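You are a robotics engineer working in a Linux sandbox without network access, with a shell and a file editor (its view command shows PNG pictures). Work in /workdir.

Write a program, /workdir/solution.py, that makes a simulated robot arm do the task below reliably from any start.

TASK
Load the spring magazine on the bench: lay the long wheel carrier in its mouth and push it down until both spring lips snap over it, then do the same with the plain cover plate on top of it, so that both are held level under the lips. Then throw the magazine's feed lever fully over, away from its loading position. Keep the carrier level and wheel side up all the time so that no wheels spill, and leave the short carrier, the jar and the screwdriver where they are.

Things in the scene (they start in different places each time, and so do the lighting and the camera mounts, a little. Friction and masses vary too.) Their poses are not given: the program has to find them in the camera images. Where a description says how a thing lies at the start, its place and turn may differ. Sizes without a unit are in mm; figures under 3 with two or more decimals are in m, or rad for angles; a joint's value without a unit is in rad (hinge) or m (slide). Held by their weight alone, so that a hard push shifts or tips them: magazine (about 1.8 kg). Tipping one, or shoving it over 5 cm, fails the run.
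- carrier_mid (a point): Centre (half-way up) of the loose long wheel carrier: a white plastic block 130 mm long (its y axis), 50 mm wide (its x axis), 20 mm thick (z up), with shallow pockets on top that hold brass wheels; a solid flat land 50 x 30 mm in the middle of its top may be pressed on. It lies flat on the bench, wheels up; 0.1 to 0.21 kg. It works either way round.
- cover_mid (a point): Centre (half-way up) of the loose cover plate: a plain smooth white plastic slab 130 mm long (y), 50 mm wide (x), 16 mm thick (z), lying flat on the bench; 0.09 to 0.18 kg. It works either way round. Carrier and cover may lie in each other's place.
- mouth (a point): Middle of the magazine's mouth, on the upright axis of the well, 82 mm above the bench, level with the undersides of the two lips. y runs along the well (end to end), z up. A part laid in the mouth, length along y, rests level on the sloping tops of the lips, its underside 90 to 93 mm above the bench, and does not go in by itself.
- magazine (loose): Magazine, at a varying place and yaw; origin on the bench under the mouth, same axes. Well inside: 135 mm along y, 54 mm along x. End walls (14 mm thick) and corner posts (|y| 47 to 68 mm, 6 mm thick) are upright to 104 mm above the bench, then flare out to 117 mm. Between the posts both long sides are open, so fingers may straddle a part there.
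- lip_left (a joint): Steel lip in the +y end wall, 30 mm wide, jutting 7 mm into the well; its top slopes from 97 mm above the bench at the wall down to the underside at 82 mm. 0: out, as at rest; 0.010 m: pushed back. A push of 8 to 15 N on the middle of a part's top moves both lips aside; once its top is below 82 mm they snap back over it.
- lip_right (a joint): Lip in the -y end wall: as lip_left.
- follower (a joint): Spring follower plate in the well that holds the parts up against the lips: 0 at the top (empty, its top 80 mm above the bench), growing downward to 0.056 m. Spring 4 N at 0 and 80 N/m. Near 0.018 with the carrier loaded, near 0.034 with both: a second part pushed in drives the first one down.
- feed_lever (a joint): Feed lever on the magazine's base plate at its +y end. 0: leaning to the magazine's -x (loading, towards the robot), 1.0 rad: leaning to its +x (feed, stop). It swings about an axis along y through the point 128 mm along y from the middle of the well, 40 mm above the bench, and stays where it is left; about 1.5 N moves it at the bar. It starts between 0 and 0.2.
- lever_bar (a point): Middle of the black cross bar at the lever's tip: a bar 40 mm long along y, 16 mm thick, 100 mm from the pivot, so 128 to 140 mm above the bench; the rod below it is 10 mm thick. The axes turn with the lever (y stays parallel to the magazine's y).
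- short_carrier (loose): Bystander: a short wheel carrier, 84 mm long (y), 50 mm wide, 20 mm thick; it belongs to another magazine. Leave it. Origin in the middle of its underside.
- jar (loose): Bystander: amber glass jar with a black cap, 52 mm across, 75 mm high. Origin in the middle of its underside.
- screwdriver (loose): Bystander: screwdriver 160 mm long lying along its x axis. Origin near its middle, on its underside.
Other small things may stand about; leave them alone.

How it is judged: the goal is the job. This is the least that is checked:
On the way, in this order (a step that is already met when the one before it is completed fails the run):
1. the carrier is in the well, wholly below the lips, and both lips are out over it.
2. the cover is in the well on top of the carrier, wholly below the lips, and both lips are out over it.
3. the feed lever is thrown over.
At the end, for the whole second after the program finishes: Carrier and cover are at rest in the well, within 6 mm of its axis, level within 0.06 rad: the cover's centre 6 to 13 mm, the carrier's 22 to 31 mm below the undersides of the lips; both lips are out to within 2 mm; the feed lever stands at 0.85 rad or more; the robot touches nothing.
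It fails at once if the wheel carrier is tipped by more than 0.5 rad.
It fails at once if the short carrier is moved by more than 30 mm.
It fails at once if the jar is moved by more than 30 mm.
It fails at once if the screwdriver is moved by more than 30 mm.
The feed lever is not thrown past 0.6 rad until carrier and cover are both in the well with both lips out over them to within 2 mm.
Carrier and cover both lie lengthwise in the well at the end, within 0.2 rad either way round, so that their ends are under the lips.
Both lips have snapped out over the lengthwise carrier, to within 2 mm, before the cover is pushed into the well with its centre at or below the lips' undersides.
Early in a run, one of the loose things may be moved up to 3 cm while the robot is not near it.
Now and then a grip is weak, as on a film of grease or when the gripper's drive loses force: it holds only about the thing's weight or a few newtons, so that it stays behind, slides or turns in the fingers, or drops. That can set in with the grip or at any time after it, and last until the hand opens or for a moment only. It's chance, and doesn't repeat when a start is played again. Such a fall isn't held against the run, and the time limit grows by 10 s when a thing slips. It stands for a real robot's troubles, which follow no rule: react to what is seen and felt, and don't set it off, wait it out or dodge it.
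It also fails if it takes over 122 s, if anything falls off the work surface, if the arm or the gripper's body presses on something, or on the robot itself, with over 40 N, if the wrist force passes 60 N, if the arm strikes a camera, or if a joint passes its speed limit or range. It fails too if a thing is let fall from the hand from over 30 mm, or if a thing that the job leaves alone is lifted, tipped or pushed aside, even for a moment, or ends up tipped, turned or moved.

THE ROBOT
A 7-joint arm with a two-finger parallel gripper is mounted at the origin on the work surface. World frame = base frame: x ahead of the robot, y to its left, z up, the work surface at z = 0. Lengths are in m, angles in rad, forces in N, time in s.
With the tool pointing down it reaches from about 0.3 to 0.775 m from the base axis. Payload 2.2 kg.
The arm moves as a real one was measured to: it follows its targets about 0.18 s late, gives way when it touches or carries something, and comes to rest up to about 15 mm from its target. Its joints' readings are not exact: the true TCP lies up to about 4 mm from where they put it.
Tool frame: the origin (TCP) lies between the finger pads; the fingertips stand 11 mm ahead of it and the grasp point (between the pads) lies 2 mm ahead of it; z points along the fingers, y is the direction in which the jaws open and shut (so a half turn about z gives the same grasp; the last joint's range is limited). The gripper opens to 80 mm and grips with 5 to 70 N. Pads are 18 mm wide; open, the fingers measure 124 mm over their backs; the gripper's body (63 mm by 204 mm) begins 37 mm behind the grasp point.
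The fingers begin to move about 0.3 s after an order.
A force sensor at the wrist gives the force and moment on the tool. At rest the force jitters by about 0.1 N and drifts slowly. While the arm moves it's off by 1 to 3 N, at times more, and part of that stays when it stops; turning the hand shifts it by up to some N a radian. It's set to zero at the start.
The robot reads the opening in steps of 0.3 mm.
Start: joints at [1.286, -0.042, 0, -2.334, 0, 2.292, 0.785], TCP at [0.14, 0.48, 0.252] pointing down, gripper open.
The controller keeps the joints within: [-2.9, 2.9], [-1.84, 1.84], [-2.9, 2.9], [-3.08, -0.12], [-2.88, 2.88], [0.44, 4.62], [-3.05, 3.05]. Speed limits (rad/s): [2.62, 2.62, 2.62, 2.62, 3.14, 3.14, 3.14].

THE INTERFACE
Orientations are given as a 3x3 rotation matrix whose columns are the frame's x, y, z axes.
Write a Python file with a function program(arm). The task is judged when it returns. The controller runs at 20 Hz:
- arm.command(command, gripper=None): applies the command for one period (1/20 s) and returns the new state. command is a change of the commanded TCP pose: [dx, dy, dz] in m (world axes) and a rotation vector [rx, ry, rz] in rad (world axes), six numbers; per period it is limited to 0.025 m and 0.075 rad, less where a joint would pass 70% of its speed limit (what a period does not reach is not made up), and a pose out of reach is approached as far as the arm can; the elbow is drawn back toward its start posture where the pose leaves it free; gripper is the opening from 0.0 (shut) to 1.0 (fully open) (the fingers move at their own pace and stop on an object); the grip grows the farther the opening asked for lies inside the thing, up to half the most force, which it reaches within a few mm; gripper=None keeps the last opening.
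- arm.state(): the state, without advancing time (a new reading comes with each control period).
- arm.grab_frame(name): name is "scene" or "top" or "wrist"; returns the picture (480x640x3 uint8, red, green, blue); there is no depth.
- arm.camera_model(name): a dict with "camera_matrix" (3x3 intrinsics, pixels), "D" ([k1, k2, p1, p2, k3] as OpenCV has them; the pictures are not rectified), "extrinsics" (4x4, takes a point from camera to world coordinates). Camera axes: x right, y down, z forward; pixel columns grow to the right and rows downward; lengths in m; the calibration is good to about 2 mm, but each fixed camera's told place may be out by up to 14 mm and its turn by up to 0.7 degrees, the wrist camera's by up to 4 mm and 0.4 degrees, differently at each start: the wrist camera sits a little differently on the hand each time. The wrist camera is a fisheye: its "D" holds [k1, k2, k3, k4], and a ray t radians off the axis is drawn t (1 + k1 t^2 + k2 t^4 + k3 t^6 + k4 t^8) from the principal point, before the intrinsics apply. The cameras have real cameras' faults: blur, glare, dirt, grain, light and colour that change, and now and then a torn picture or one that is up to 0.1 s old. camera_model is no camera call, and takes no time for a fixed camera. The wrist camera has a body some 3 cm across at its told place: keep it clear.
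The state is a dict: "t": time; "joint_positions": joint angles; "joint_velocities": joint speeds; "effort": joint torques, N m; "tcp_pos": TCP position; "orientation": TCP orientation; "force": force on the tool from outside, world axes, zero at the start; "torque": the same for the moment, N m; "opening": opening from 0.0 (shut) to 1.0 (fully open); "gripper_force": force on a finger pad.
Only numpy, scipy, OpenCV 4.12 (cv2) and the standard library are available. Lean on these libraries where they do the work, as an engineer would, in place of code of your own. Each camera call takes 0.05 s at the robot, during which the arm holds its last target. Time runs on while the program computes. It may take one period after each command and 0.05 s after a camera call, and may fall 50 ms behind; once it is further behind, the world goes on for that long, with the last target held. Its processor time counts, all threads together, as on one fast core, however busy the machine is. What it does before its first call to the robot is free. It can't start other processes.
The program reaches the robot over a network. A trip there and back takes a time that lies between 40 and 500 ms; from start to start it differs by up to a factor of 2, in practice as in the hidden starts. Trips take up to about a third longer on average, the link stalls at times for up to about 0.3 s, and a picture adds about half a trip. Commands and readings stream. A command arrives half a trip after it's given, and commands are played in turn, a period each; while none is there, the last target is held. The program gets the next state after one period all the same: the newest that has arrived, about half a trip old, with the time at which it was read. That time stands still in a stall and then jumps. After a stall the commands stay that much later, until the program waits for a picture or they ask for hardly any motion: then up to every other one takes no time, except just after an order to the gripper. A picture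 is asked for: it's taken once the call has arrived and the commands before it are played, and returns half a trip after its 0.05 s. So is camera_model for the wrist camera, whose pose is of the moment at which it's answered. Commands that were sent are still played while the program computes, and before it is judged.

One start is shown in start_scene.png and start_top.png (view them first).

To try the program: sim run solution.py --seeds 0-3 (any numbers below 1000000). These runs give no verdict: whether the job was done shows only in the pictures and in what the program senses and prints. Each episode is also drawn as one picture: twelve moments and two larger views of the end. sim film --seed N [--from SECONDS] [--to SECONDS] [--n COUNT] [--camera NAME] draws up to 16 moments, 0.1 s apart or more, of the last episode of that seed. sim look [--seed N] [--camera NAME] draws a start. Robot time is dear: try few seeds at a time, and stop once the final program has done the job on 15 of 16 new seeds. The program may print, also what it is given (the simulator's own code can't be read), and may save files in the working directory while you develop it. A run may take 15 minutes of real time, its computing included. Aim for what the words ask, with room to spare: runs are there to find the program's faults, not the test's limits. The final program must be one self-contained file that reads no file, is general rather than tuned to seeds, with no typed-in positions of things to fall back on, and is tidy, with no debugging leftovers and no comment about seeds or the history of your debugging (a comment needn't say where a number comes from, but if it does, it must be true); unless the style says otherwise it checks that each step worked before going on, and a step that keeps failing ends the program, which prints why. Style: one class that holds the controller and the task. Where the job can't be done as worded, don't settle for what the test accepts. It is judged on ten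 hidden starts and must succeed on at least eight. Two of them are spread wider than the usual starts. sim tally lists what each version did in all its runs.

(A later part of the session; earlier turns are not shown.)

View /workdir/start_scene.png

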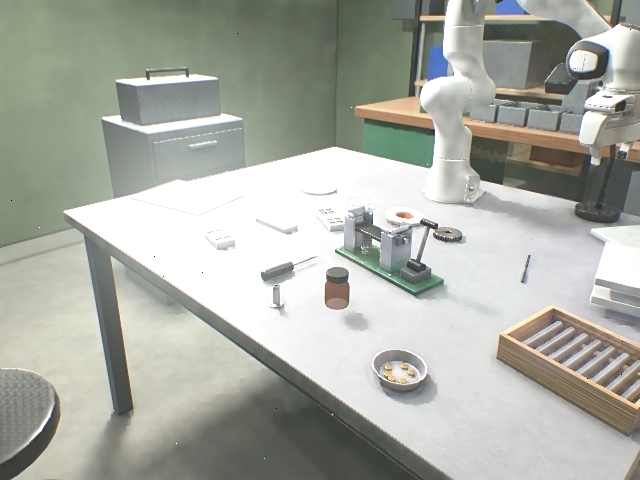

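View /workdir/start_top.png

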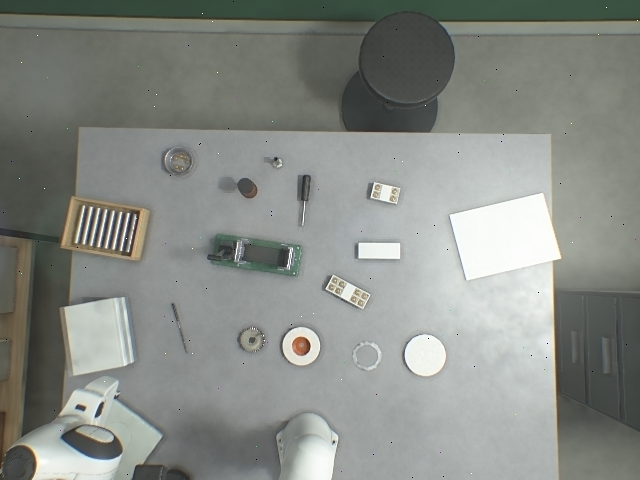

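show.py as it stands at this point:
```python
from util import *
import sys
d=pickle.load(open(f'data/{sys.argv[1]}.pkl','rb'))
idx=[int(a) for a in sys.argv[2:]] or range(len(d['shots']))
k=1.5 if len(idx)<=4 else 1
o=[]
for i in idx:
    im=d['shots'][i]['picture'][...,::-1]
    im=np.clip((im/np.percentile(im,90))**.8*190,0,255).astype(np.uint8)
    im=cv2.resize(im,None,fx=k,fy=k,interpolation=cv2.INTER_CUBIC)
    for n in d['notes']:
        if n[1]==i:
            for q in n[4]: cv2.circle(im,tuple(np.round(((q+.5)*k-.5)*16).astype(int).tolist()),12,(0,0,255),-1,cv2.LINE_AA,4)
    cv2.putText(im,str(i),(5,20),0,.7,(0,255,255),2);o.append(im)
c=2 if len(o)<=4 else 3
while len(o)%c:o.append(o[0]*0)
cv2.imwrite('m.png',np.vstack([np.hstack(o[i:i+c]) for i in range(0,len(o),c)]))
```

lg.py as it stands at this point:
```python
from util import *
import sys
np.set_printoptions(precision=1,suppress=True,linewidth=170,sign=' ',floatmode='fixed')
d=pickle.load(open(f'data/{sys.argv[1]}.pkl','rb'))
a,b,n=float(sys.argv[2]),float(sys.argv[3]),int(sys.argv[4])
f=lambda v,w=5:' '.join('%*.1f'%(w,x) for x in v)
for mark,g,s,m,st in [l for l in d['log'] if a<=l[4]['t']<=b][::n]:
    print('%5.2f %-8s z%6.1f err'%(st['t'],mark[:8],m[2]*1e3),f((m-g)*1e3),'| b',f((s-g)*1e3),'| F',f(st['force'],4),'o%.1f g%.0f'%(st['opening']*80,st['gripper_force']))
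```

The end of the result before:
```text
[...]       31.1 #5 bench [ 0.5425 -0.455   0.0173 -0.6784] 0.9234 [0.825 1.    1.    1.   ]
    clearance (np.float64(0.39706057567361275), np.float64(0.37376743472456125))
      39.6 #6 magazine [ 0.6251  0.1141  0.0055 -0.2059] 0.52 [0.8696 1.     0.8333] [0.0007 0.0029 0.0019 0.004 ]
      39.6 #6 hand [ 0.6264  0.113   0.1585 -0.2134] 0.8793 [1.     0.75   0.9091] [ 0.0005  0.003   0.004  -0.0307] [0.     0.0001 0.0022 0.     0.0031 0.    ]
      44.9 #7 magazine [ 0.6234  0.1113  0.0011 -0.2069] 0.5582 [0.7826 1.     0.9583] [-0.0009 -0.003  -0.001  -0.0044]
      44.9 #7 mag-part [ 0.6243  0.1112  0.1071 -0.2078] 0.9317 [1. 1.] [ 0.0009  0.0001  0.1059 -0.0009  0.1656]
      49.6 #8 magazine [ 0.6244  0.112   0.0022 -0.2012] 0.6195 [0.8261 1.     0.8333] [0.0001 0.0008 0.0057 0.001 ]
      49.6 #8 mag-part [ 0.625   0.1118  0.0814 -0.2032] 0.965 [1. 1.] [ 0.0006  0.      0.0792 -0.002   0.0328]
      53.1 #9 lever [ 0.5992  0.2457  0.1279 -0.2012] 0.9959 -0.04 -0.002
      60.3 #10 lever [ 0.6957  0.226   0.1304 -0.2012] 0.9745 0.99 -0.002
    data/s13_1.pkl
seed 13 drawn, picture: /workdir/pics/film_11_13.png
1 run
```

```bash
cd /workdir; python3 show.py s13_1; python3 lg.py s13_1 2 28 4
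```

View /workdir/m.png

View /workdir/pics/film_11_13.png

```text
 2.00          z 304.8 err -82.0 140.5 -23.3 299.6  11.3  -4.1 | b   1.7  -5.2   5.2  18.2   1.7  -6.5 | F  1.3 -2.1 -1.4 o80.0 g0
 2.20          z 314.5 err -78.2 117.6 -20.2 254.2  26.7   8.0 | b   5.9  -4.1   0.6  17.8 -12.8 -19.1 | F -1.0  0.4 -0.1 o80.0 g0
 2.41          z 331.0 err -60.2  83.0  -7.9 195.7  35.0   5.1 | b   5.4  -3.6   0.3  13.2 -18.3  -5.1 | F -0.2  0.0  0.7 o80.0 g0
 2.61          z 336.4 err -33.3  43.0  -3.6 112.0  22.9 -20.4 | b   5.0  -3.0   0.2   8.9 -21.2   9.9 | F  0.8  0.7  0.7 o80.0 g0
 2.81          z 336.6 err -10.8  12.4  -3.4  36.7   6.6 -25.4 | b   4.9  -3.1   0.1   8.5 -19.9  12.2 | F  0.6  0.1  0.3 o80.0 g0
 3.00          z 337.0 err  -0.2  -1.8  -3.0  -1.6  -5.5 -10.8 | b   4.6  -1.9   0.5  10.6 -16.9  14.5 | F  0.2 -0.2  0.3 o80.0 g0
 3.20          z 337.4 err   2.3  -3.7  -2.6  -8.5  -8.5  -7.1 | b  -3.8   2.5   0.3  15.2  13.8  19.5 | F  0.7  0.4  0.1 o80.0 g0
 3.40          z 338.4 err   2.5  -2.2  -1.6  -7.7  -7.0  -5.7 | b  -4.6   2.4  -0.1  19.7  18.6  13.4 | F  0.8  0.4 -0.0 o80.0 g0
 3.61          z 339.6 err   2.7  -0.3  -0.4  -4.5  -4.9  -6.3 | b  -5.0   0.4  -0.2  18.4  19.2  12.4 | F  0.8  0.3  0.1 o80.0 g0
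 3.81          z 339.5 err   2.7   0.4  -0.5  -0.5  -2.5 -11.7 | b  -5.4  -0.8  -0.2  12.6  18.5  25.9 | F  0.7  0.3  0.3 o80.0 g0
 4.00          z 339.2 err   2.2  -0.7  -0.8  -0.1  -1.7 -14.4 | b  -6.2  -0.4   0.5  12.6  11.7  27.0 | F  0.6  0.2  0.2 o80.0 g0
 4.17          z 339.2 err   1.5  -2.5  -0.8  -4.5  -0.4  -4.8 | b  -6.3   1.5   0.8  14.6   8.9  25.3 | F  0.5  0.5 -0.4 o80.0 g0
 4.40          z 339.8 err   1.2  -3.5  -0.2  -6.6   1.2   0.6 | b  -6.2   3.4   1.1   0.3   7.0   0.7 | F  0.7  0.1  0.2 o80.0 g0
 4.61          z 340.3 err   1.5  -1.7   0.3  -4.6   2.0  -0.1 | b  -6.3   3.2   1.1   2.5   7.0  -4.9 | F  0.5  0.4  0.3 o80.0 g0
 4.81          z 340.6 err   1.7   1.3   0.6   1.3   1.8  -4.8 | b  -6.5   0.6   0.9  13.3   9.4  10.6 | F  0.4  0.3  0.1 o80.0 g0
 4.99          z 340.8 err   1.7   2.6   0.8   4.0   1.4  -8.7 | b  -6.7  -1.2   0.7  11.3  11.6  24.3 | F  0.6  0.5  0.1 o80.0 g0
 5.84 to part  z 340.8 err   0.1  -3.6   0.9  -9.0   2.4   0.3 | b  -4.0   1.6  -1.2   9.6   5.7   6.3 | F  0.8  0.6  0.3 o80.0 g0
 6.06 to part  z 340.8 err  -2.5  -2.2   4.1 -59.6   2.3   0.2 | b   4.3  -0.6  -2.6  17.2  -0.4   5.3 | F  0.7  0.6  0.3 o80.0 g0
 6.27 to part  z 340.7 err  -7.6   3.5  10.9 -162.5   1.8  -1.7 | b   7.0  -1.2  -1.5  14.2   0.5  15.2 | F  0.8  0.8  0.6 o80.0 g0
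 6.41 to part  z 338.7 err -14.8  10.1  18.7 -294.8  -1.9  -3.5 | b   7.2  -1.0  -1.5  13.1   4.2  18.3 | F  0.9  1.1  0.8 o75.4 g0
 6.67 to part  z 329.7 err -19.6  10.1  22.0 -379.2  -6.8  -4.6 | b   7.2  -1.0  -1.5  12.8   7.8  17.3 | F  0.3  0.2 -0.6 o68.0 g0
 6.78 to part  z 324.9 err -26.7  13.6  31.1 -527.1  -7.0  -2.5 | b   7.2  -1.1  -1.7  12.7  11.5  14.6 | F  1.1 -0.1 -0.0 o68.0 g0
 7.07 to part  z 309.5 err -26.3  13.8  30.7 -521.6  -6.3   0.1 | b   7.2  -1.2  -1.8  12.5  14.4  10.8 | F  0.6 -0.9 -0.1 o68.0 g0
 7.27 to part  z 299.0 err -30.5  15.7  35.5 -610.4  -7.4   1.4 | b   7.1  -1.3  -2.0  12.3  16.2   6.2 | F -0.5  0.3  0.5 o68.0 g0
 7.47 to part  z 287.0 err -32.5  16.7  38.5 -636.1  -5.8   1.0 | b   6.7  -3.1  -2.2  10.3  17.8   1.5 | F -0.1 -0.1  1.3 o68.0 g0
 7.65 to part  z 272.9 err -33.1  16.8  38.6 -644.4  -6.4   1.5 | b   6.7  -3.2  -2.4  10.3  17.3  -3.1 | F  0.4  0.5  0.9 o68.0 g0
 7.86 to part  z 256.5 err -30.6  15.2  34.8 -592.9  -7.0   3.3 | b   6.9  -2.0  -2.6  11.6  15.9  -7.0 | F -0.2  1.3  0.1 o68.0 g0
 8.06 to part  z 241.7 err -27.5  11.5  30.2 -524.1  -6.3   5.1 | b   6.8  -2.1  -2.8  11.6  14.6 -10.5 | F -0.2 -0.5  0.4 o68.0 g0
 8.28 to part  z 227.0 err -21.6   9.4  22.8 -407.6  -4.8   6.7 | b   6.7  -2.1  -3.0  11.5  13.3 -13.2 | F -0.7  0.9  0.1 o68.0 g0
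 8.47 to part  z 215.6 err -15.4   7.6  30.7 -290.6  -1.1   6.3 | b   6.7  -2.2  -3.1  12.2  11.3 -13.4 | F  0.5  0.4 -0.7 o68.0 g0
 8.65 to part  z 206.9 err  -8.7   4.2  55.8 -162.2   2.7   4.2 | b   6.5  -2.5  -3.2  15.8   6.0  -7.7 | F  1.0  0.0  0.6 o68.0 g0
 8.87 to part  z 196.6 err  -3.2   1.4  72.8 -57.6   5.0   0.4 | b  -0.8  -1.1  -4.6  18.2  -2.4  -8.2 | F -0.3 -0.3  1.1 o68.0 g0
 9.07 to part  z 171.9 err  -0.2   0.4  51.9 -18.9   4.5  -0.4 | b  -1.5  -1.1  -4.6  20.6  -5.9  -4.8 | F  0.0 -0.7  1.0 o68.0 g0
 9.24 to part  z 140.6 err   1.4   0.3  20.6 -10.3   2.3  -0.5 | b  -1.7  -1.0  -4.4  20.5  -5.6  -5.7 | F  0.8  0.3 -0.6 o68.0 g0
 9.43 to part  z 116.7 err   0.4   0.4  -3.3  -8.0   2.1   1.0 | b  -2.9  -1.0  -2.6  20.1  -6.6  -6.6 | F  0.0  0.3 -0.7 o68.0 g0
10.06 down1    z 117.3 err   2.8  -1.4   1.7  -7.1  -5.1  -4.9 | b  -6.2   0.6   3.6  20.7   0.5   0.1 | F -0.0  0.3  0.3 o68.0 g0
10.32 down1    z 118.8 err   6.2 -10.0  29.8  -5.7  -7.0  -6.5 | b  -1.4   2.7  -3.7  -7.7 -10.8   1.1 | F  0.3  0.3 -0.1 o68.0 g0
10.51 down1    z 117.4 err   8.3 -18.6  59.5  -2.8  -3.9  -4.8 | b  -1.1   3.0  -4.2 -12.2 -12.2   1.9 | F  0.2 -0.6  1.0 o68.0 g0
10.72 down1    z 101.9 err   5.8 -16.5  56.9   1.6  -1.0  -3.9 | b  -1.2   2.9  -4.2 -10.6 -14.1   4.1 | F  0.9  0.0  0.9 o68.0 g0
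10.88 down1    z  73.3 err   2.4  -7.3  28.3  -1.4  -0.2  -2.1 | b  -1.4   3.0  -4.1 -11.9 -12.4   1.5 | F  0.0  0.2  0.3 o68.0 g0
11.12 down1    z  41.9 err  -1.0   2.5  -3.1  -2.7   1.2   0.9 | b   4.8  -1.2  -4.6   7.4  -1.9  -1.3 | F -0.0  0.1 -0.9 o68.0 g0
11.28 down1    z  38.9 err  -1.1   3.3  -6.1  -3.4  -0.1   0.0 | b   2.2  -2.5   3.7  16.8   9.1   2.0 | F  0.8  0.4  0.4 o68.0 g0
11.51 down1    z  39.4 err  -0.3   3.0  -5.6  -3.8  -1.7  -1.4 | b   2.3  -3.2   5.6  18.4   9.9   2.2 | F -0.2  0.4 -0.0 o68.0 g0
11.72 down1    z  42.2 err   1.3   0.5  -2.8  -8.1  -1.8  -3.4 | b  -4.4  -2.4   7.2  20.5   5.2   1.0 | F  0.1 -0.0 -0.2 o68.0 g0
11.92 down1    z  45.2 err   1.5  -0.7   0.2 -10.1  -0.4  -3.4 | b  -5.6  -1.2   7.3  26.0  -2.3   6.8 | F  0.6 -0.2 -0.0 o68.0 g0
12.11 down2    z  46.9 err   2.0  -1.0   9.3  -9.5  -1.4  -4.5 | b  -0.1  -1.2  -1.3  26.9 -11.1   3.5 | F  0.5 -0.1 -0.2 o68.0 g0
12.28 down2    z  47.5 err   2.3  -1.2  24.1  -5.2  -3.7  -3.5 | b   5.7  -1.8  -3.5  22.6  -3.5  -1.1 | F  0.4 -0.0  0.3 o68.0 g0
12.52 down2    z  45.6 err   1.0  -1.1  31.4   0.9  -3.9   1.0 | b   6.0  -2.1  -4.1   8.6   6.2 -12.1 | F  0.5  0.1  0.5 o68.0 g0
12.72 down2    z  33.5 err  -1.6  -0.2  19.5   1.9  -0.5   4.0 | b   6.0  -1.8  -4.3   1.0   8.8 -15.1 | F  0.2  0.4  0.1 o68.0 g0
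12.90 down2    z  19.0 err  -2.5   0.8   5.0   2.8   2.3   4.8 | b   5.9  -1.7  -4.4  -0.6   7.8 -14.3 | F  0.5  0.2 -0.2 o68.0 g0
13.09 down2    z  13.1 err  -1.6   0.3  -0.9   0.6   3.9   1.9 | b   5.3  -1.2  -2.8  -5.1  -2.4  -2.2 | F  0.8 -0.3  0.6 o68.0 g0
13.31 grip     z  13.9 err  -0.5  -0.6  -0.1  -1.0   2.5  -0.0 | b   2.2  -0.1  -0.3  -7.5 -10.2   5.6 | F  0.5 -0.2  0.4 o68.0 g0
13.48 grip     z  13.8 err  -0.5  -0.6  -0.2  -0.9   2.5   0.1 | b   0.4   0.4   0.4  -8.1 -12.0   5.9 | F  0.3 -0.3  0.3 o68.0 g0
13.51 grip     z  13.8 err  -0.5  -0.6  -0.2  -0.9   2.5   0.1 | b   0.2   0.4   0.6  -8.2 -12.1   5.9 | F  0.4 -0.4  0.3 o68.0 g0
13.90 grip     z  13.8 err  -0.1   1.4  -0.2   2.4   2.5   0.1 | b   0.1  -0.3   0.6  -7.0  -9.7   3.1 | F  0.5  0.0  0.0 o64.6 g0
14.10 grip     z  13.8 err  -0.1   1.4  -0.2   2.4   2.1   0.3 | b  -0.1  -1.2   0.6  -5.4  -7.1   0.3 | F  0.2 -0.1 -0.6 o49.4 g35
14.31 carry    z  13.8 err  -0.1   1.4 -18.3   2.4   2.1   0.3 | b  -4.8  -0.3   7.5  -5.1  -2.3   4.1 | F -0.2 -0.3  0.1 o49.4 g31
14.50 carry    z  13.8 err  -0.1   1.4 -59.9   2.4   2.2   0.3 | b  -5.1   0.0   7.9  -5.8  -2.2   5.3 | F  0.2  0.2  0.2 o49.4 g31
14.72 carry    z  15.4 err   0.3  -0.9 -103.8  10.9   0.1  -1.4 | b  -5.0   1.2   7.8 -13.8  -3.0   6.1 | F -0.0 -0.0 -2.2 o49.4 g31
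14.92 carry    z  35.7 err  -0.1 -27.6 -113.8 115.7  -5.1  -6.0 | b  -4.9   2.1   7.6 -23.3   1.1   1.4 | F  0.2 -0.9 -2.3 o49.4 g31
15.12 carry    z  81.4 err  -5.0 -73.9 -71.6 301.0  -6.2  -7.3 | b  -5.1   2.3   7.3 -24.0   1.9  -0.0 | F  0.1 -0.4 -1.5 o49.4 g31
15.31 carry    z 129.1 err -14.3 -123.3 -23.9 482.1  -6.3  -8.4 | b  -5.5   2.5   6.9 -24.1   3.6  -1.4 | F -0.1 -1.6  0.9 o49.4 g31
15.50 carry    z 157.8 err -21.1 -144.5   4.8 571.9  -5.3 -10.1 | b  -5.7   2.5   6.5 -24.0   5.3  -1.7 | F -0.4 -0.1 -0.3 o49.4 g31
15.68 carry    z 160.8 err -23.2 -131.9   7.8 552.6  -2.7 -10.5 | b   5.5   1.0   0.6 -24.0   5.2  10.6 | F  0.3 -0.0 -0.1 o49.4 g31
15.92 carry    z 159.7 err -23.3 -70.4   6.7 334.5   1.4  -9.8 | b   6.1   1.5   0.2 -24.0   3.8  11.9 | F  0.0  0.4 -1.8 o49.4 g31
16.11 carry    z 159.3 err -16.4 -27.3   6.3 158.2   5.2  -8.9 | b   5.9   2.0   0.2 -24.0   2.6  12.1 | F  0.6  1.4  0.4 o49.4 g31
16.32 carry    z 154.6 err  -4.3  -1.9   1.6  39.8   3.9  -2.6 | b   5.8   2.1   0.3 -20.0  -5.6   8.9 | F  0.5  1.4 -1.5 o49.4 g31
16.52 carry    z 151.4 err   0.2   1.2  -1.6   6.3   1.2   0.2 | b   4.7   1.7   2.1 -17.8  -9.6   5.8 | F  0.4  0.7 -1.4 o49.4 g31
17.34 align    z 152.2 err   1.4  -1.9   1.4  -5.2  -0.3   0.3 | b  -3.9   0.2   4.1   6.5   2.2 -10.2 | F  1.0  0.4 -1.2 o49.4 g31
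17.52 align    z 152.2 err   1.1 -10.3  11.0 -11.4  -1.8   0.3 | b  -0.9   2.4  -1.2 -11.2  -2.4 -11.7 | F  0.6  0.5 -0.9 o49.4 g31
17.68 align    z 152.2 err   1.1 -11.8  13.0 -12.2  -1.9  -0.2 | b   2.1   3.1  -1.3 -14.0  -4.3 -10.1 | F  0.8  0.0 -0.7 o49.4 g31
17.93 align    z 146.1 err   0.0  -4.4   6.9  -2.8  -1.2  -3.0 | b   6.1   3.9  -1.1 -16.7  -0.5  -5.6 | F -0.5  0.0 -0.8 o49.4 g31
18.06 align    z 140.8 err  -0.8  -0.6   1.6  -1.2  -2.1  -1.5 | b   6.7   1.4  -0.8   5.9  12.0   3.8 | F  0.5  0.2 -0.4 o49.4 g31
18.34 align    z 137.6 err  -1.2   0.9  -1.6  -2.3  -2.9   0.0 | b   4.2  -0.2   3.8  12.2  14.4  12.1 | F  0.3  0.4 -0.8 o49.4 g31
18.54 lower    z 138.7 err  -0.1   1.0   2.6  -2.5  -1.7  -2.3 | b   6.6   0.2  -0.1  12.5  17.0   6.3 | F  0.3  0.1 -1.3 o49.4 g31
18.73 lower    z 139.1 err   0.7  -0.3  10.8  -5.3   0.8  -2.6 | b   1.7  -0.8  -1.4  14.9  15.8  -3.2 | F  0.4 -0.2 -1.1 o49.4 g31
18.93 lower    z 139.0 err   0.9  -1.2  20.0  -7.3   2.0  -1.6 | b  -0.8  -0.1  -1.6  19.9   6.2  -9.0 | F  0.6  0.2 -1.2 o49.4 g31
19.11 lower    z 134.9 err   0.3  -1.0  24.3  -7.0   1.3   1.5 | b  -1.0   0.3  -1.6  21.9   1.9 -10.7 | F  0.3  0.2 -0.7 o49.4 g31
19.32 lower    z 125.1 err   0.8  -0.4  19.2  -6.3   2.2  -1.0 | b  -1.0  -0.1  -1.6  21.7   1.5 -10.9 | F  0.2  0.1 -0.0 o49.4 g31
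19.50 lower    z 117.1 err  -0.2   0.5  11.4  -4.9   2.2   0.6 | b   2.7  -0.2  -1.4  21.8  -0.9  -9.0 | F -1.2 -0.0  2.6 o49.4 g31
19.75 lower    z 114.3 err  -0.2   0.9   8.7  -4.2   3.7  -2.5 | b   7.0  -0.3  -1.4  22.0  -3.9  -7.2 | F -1.8  0.6  3.2 o49.4 g31
19.93 open     z 112.6 err  -0.2   1.0   6.9  -4.2   3.8  -2.7 | b   6.8  -0.6  -3.7  22.0  -5.3  -5.3 | F -1.1  0.3  3.1 o49.4 g31
20.12 open     z 112.3 err  -0.3   1.0   6.7  -4.0   3.6  -2.6 | b   6.7  -0.7  -4.0  22.0  -5.3  -5.0 | F -1.1  0.7  3.0 o49.4 g31
20.33 open     z 111.7 err  -0.3   0.9   6.0  -3.5   2.8  -2.1 | b   6.7  -0.6  -4.1  21.3  -3.7  -4.4 | F -1.7  0.3  5.8 o49.4 g35
20.52 open     z 110.2 err  -0.6   0.8   4.5  -3.0   1.7  -0.3 | b   6.7  -0.6  -4.1  19.6  -1.4  -3.5 | F  0.9  0.2  0.5 o55.6 g0
20.72 up       z 104.8 err  -0.9   0.9 -10.0  -3.0   0.3   3.8 | b  -0.2  -1.9   2.1  18.8  -4.8   1.6 | F  0.5 -0.3 -0.1 o67.7 g0
20.93 up       z 104.1 err  -0.3   1.6 -36.5  -3.0   1.4   3.6 | b  -5.7  -2.8   4.0  17.5 -11.6  -1.5 | F  0.4  0.3  0.1 o68.0 g0
21.14 up       z 107.6 err   1.4   2.2 -47.8  -3.0   4.1  -1.4 | b  -6.1  -2.6   4.1  15.0 -14.0  -2.4 | F  0.4  0.3 -0.9 o68.0 g0
21.33 up       z 128.6 err   2.7   2.3 -26.7   0.3   4.0  -6.9 | b  -6.1  -2.8   4.0  12.5 -11.9  -1.7 | F  1.1  0.7 -1.0 o68.0 g0
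21.51 up       z 152.8 err   2.7   2.2  -2.6   2.6   3.7 -10.2 | b  -6.2  -3.0   3.7   3.5   0.8   2.7 | F  0.2 -0.4  0.3 o68.0 g0
21.51 up       z 152.8 err   2.7   2.2  -2.6   2.6   3.7 -10.2 | b  -6.2  -2.9   3.7   1.6   3.6   3.7 | F  0.2 -0.4  0.3 o68.0 g0
22.59 approach z 158.6 err   0.5  -0.6   6.7   0.1   1.7  -5.5 | b   4.6   1.3  -2.4  -2.1   0.8   2.5 | F  0.5  0.1  0.3 o0.5 g0
22.80 approach z 158.6 err   1.0  -0.4  23.0   4.0   1.7  -5.5 | b  -0.9   1.3  -4.2 -16.9   2.8  -6.5 | F  0.6  0.3  0.3 o0.5 g0
23.00 approach z 154.9 err   0.3  -0.5  24.9   5.3  -0.2  -1.0 | b  -1.6   1.4  -4.3 -19.6   3.5  -7.1 | F  0.4  0.7  0.2 o0.5 g0
23.07 approach z 151.2 err   0.3  -0.6  21.2   5.3  -0.6  -0.1 | b  -1.7   1.4  -4.3 -19.9   3.6  -7.1 | F  0.6  0.9 -0.3 o0.5 g0
23.39 approach z 128.0 err   0.7  -0.6  -2.0  -3.5  -1.0  -0.9 | b  -3.8  -0.4  -0.5   6.9   8.4  -3.2 | F  0.3  0.4 -1.0 o0.5 g0
23.55 press    z 126.4 err   0.9  -0.6   2.4  -4.8  -0.8  -1.4 | b  -3.1  -1.0  -1.5  16.0  10.6  -2.4 | F  0.3  0.3  0.6 o0.5 g0
23.71 press    z 126.5 err   1.0  -0.5  10.4  -4.9  -0.6  -2.0 | b  -1.8  -0.9  -5.0  16.3  11.7  -3.1 | F  0.4 -0.1  0.5 o0.5 g0
23.98 press    z 126.4 err   0.6  -0.1  18.4  -4.3  -0.3  -1.5 | b  -2.0  -1.2  -7.1  16.1  11.7  -1.4 | F  0.0  0.0  0.1 o0.5 g0
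24.18 press    z 125.2 err  -0.0  -0.2  25.2  -4.3  -0.4  -1.3 | b   2.2  -0.6  -9.2  15.8  10.3   3.9 | F -0.4 -0.1  0.3 o0.5 g0
24.40 press    z 120.7 err   0.8  -0.5  28.7  -4.9   1.1  -5.2 | b   4.8  -0.0 -11.4  15.7   8.7   7.8 | F  0.0 -0.8  2.4 o0.5 g1
24.56 press    z 116.0 err   1.2  -0.4  30.5  -5.0   2.3  -7.5 | b   4.5   0.2 -13.7  16.3   6.6   9.2 | F -0.8 -0.5  7.6 o0.5 g4
24.80 press    z 110.2 err   1.1  -1.1  24.7  -6.0   2.0  -7.2 | b   4.0   0.3 -15.9  16.9   4.6  10.5 | F -0.8 -0.4  8.9 o0.5 g5
25.00 press    z  96.4 err   0.8  -1.3  10.9  -6.0   0.3  -3.4 | b   3.4   0.5 -18.2  17.7   2.5  11.4 | F  0.5  0.5  5.9 o0.5 g3
25.20 back     z  83.6 err   0.8  -1.2  -2.5  -5.8  -1.4   0.1 | b  -2.3  -0.5  -8.0  17.9   5.3   3.8 | F  0.9 -0.1  4.7 o0.5 g2
25.38 back     z  80.1 err   0.9  -1.2 -17.9  -5.8  -2.4   2.4 | b  -6.0  -1.1   3.6  18.3   4.2   5.0 | F  0.5 -0.3  4.7 o0.5 g2
25.59 back     z  79.9 err   0.8  -1.2 -39.2  -5.8  -2.4   2.6 | b  -6.2  -1.0   4.3  19.2   2.7   4.5 | F  1.2 -0.4  4.8 o0.5 g2
25.79 back     z  82.8 err   2.0  -0.9 -57.8  -5.6  -0.4  -2.0 | b  -6.3  -1.0   4.4  20.1   0.5   3.7 | F -3.0 -0.5  3.3 o0.5 g2
25.98 back     z  97.6 err   2.2  -0.6 -56.6  -5.5   0.7  -3.5 | b  -6.3  -1.2   4.3  20.7  -1.5   2.7 | F  0.2  0.5 -0.4 o0.5 g0
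26.14 back     z 113.6 err   3.7   0.4 -42.0  -4.6   3.4  -7.9 | b  -6.3  -1.7   4.1  20.7  -2.5   2.1 | F -0.2  0.2 -1.1 o0.5 g0
26.39 back     z 140.7 err   3.7   0.7 -14.8  -4.3   4.3  -8.5 | b  -6.3  -2.1   3.9  20.6  -3.0   1.5 | F -0.1  0.5  0.7 o0.5 g0
26.60 back     z 156.7 err   3.2   0.7   1.2  -4.3   4.9  -9.0 | b  -6.4  -2.2   3.7  20.5  -2.8   1.2 | F  0.3  0.5  0.2 o0.5 g0
27.40 to part  z 157.1 err   1.4   1.3   1.6  -3.6   3.3  -5.0 | b  -2.8  -2.0  -1.1  19.9  -3.3   5.0 | F  0.4  0.4  0.2 o0.5 g0
27.56 to part  z 157.1 err   5.6  22.2   1.5  13.1   3.3  -5.0 | b  -4.9  -3.4   2.3  12.0  15.3  -4.8 | F  0.2  0.2  0.2 o0.5 g0
27.79 to part  z 156.9 err  14.3  65.6   0.9  47.5   3.1  -4.6 | b  -5.0  -3.4   2.4   9.8  20.6  -4.4 | F  0.2  0.8  0.3 o0.5 g0
27.99 to part  z 154.6 err  25.1 111.5  -1.9  81.0   1.4  -1.9 | b  -5.0  -3.3   2.4   9.6  21.1  -3.6 | F -0.2  1.1  0.6 o11.3 g0
```

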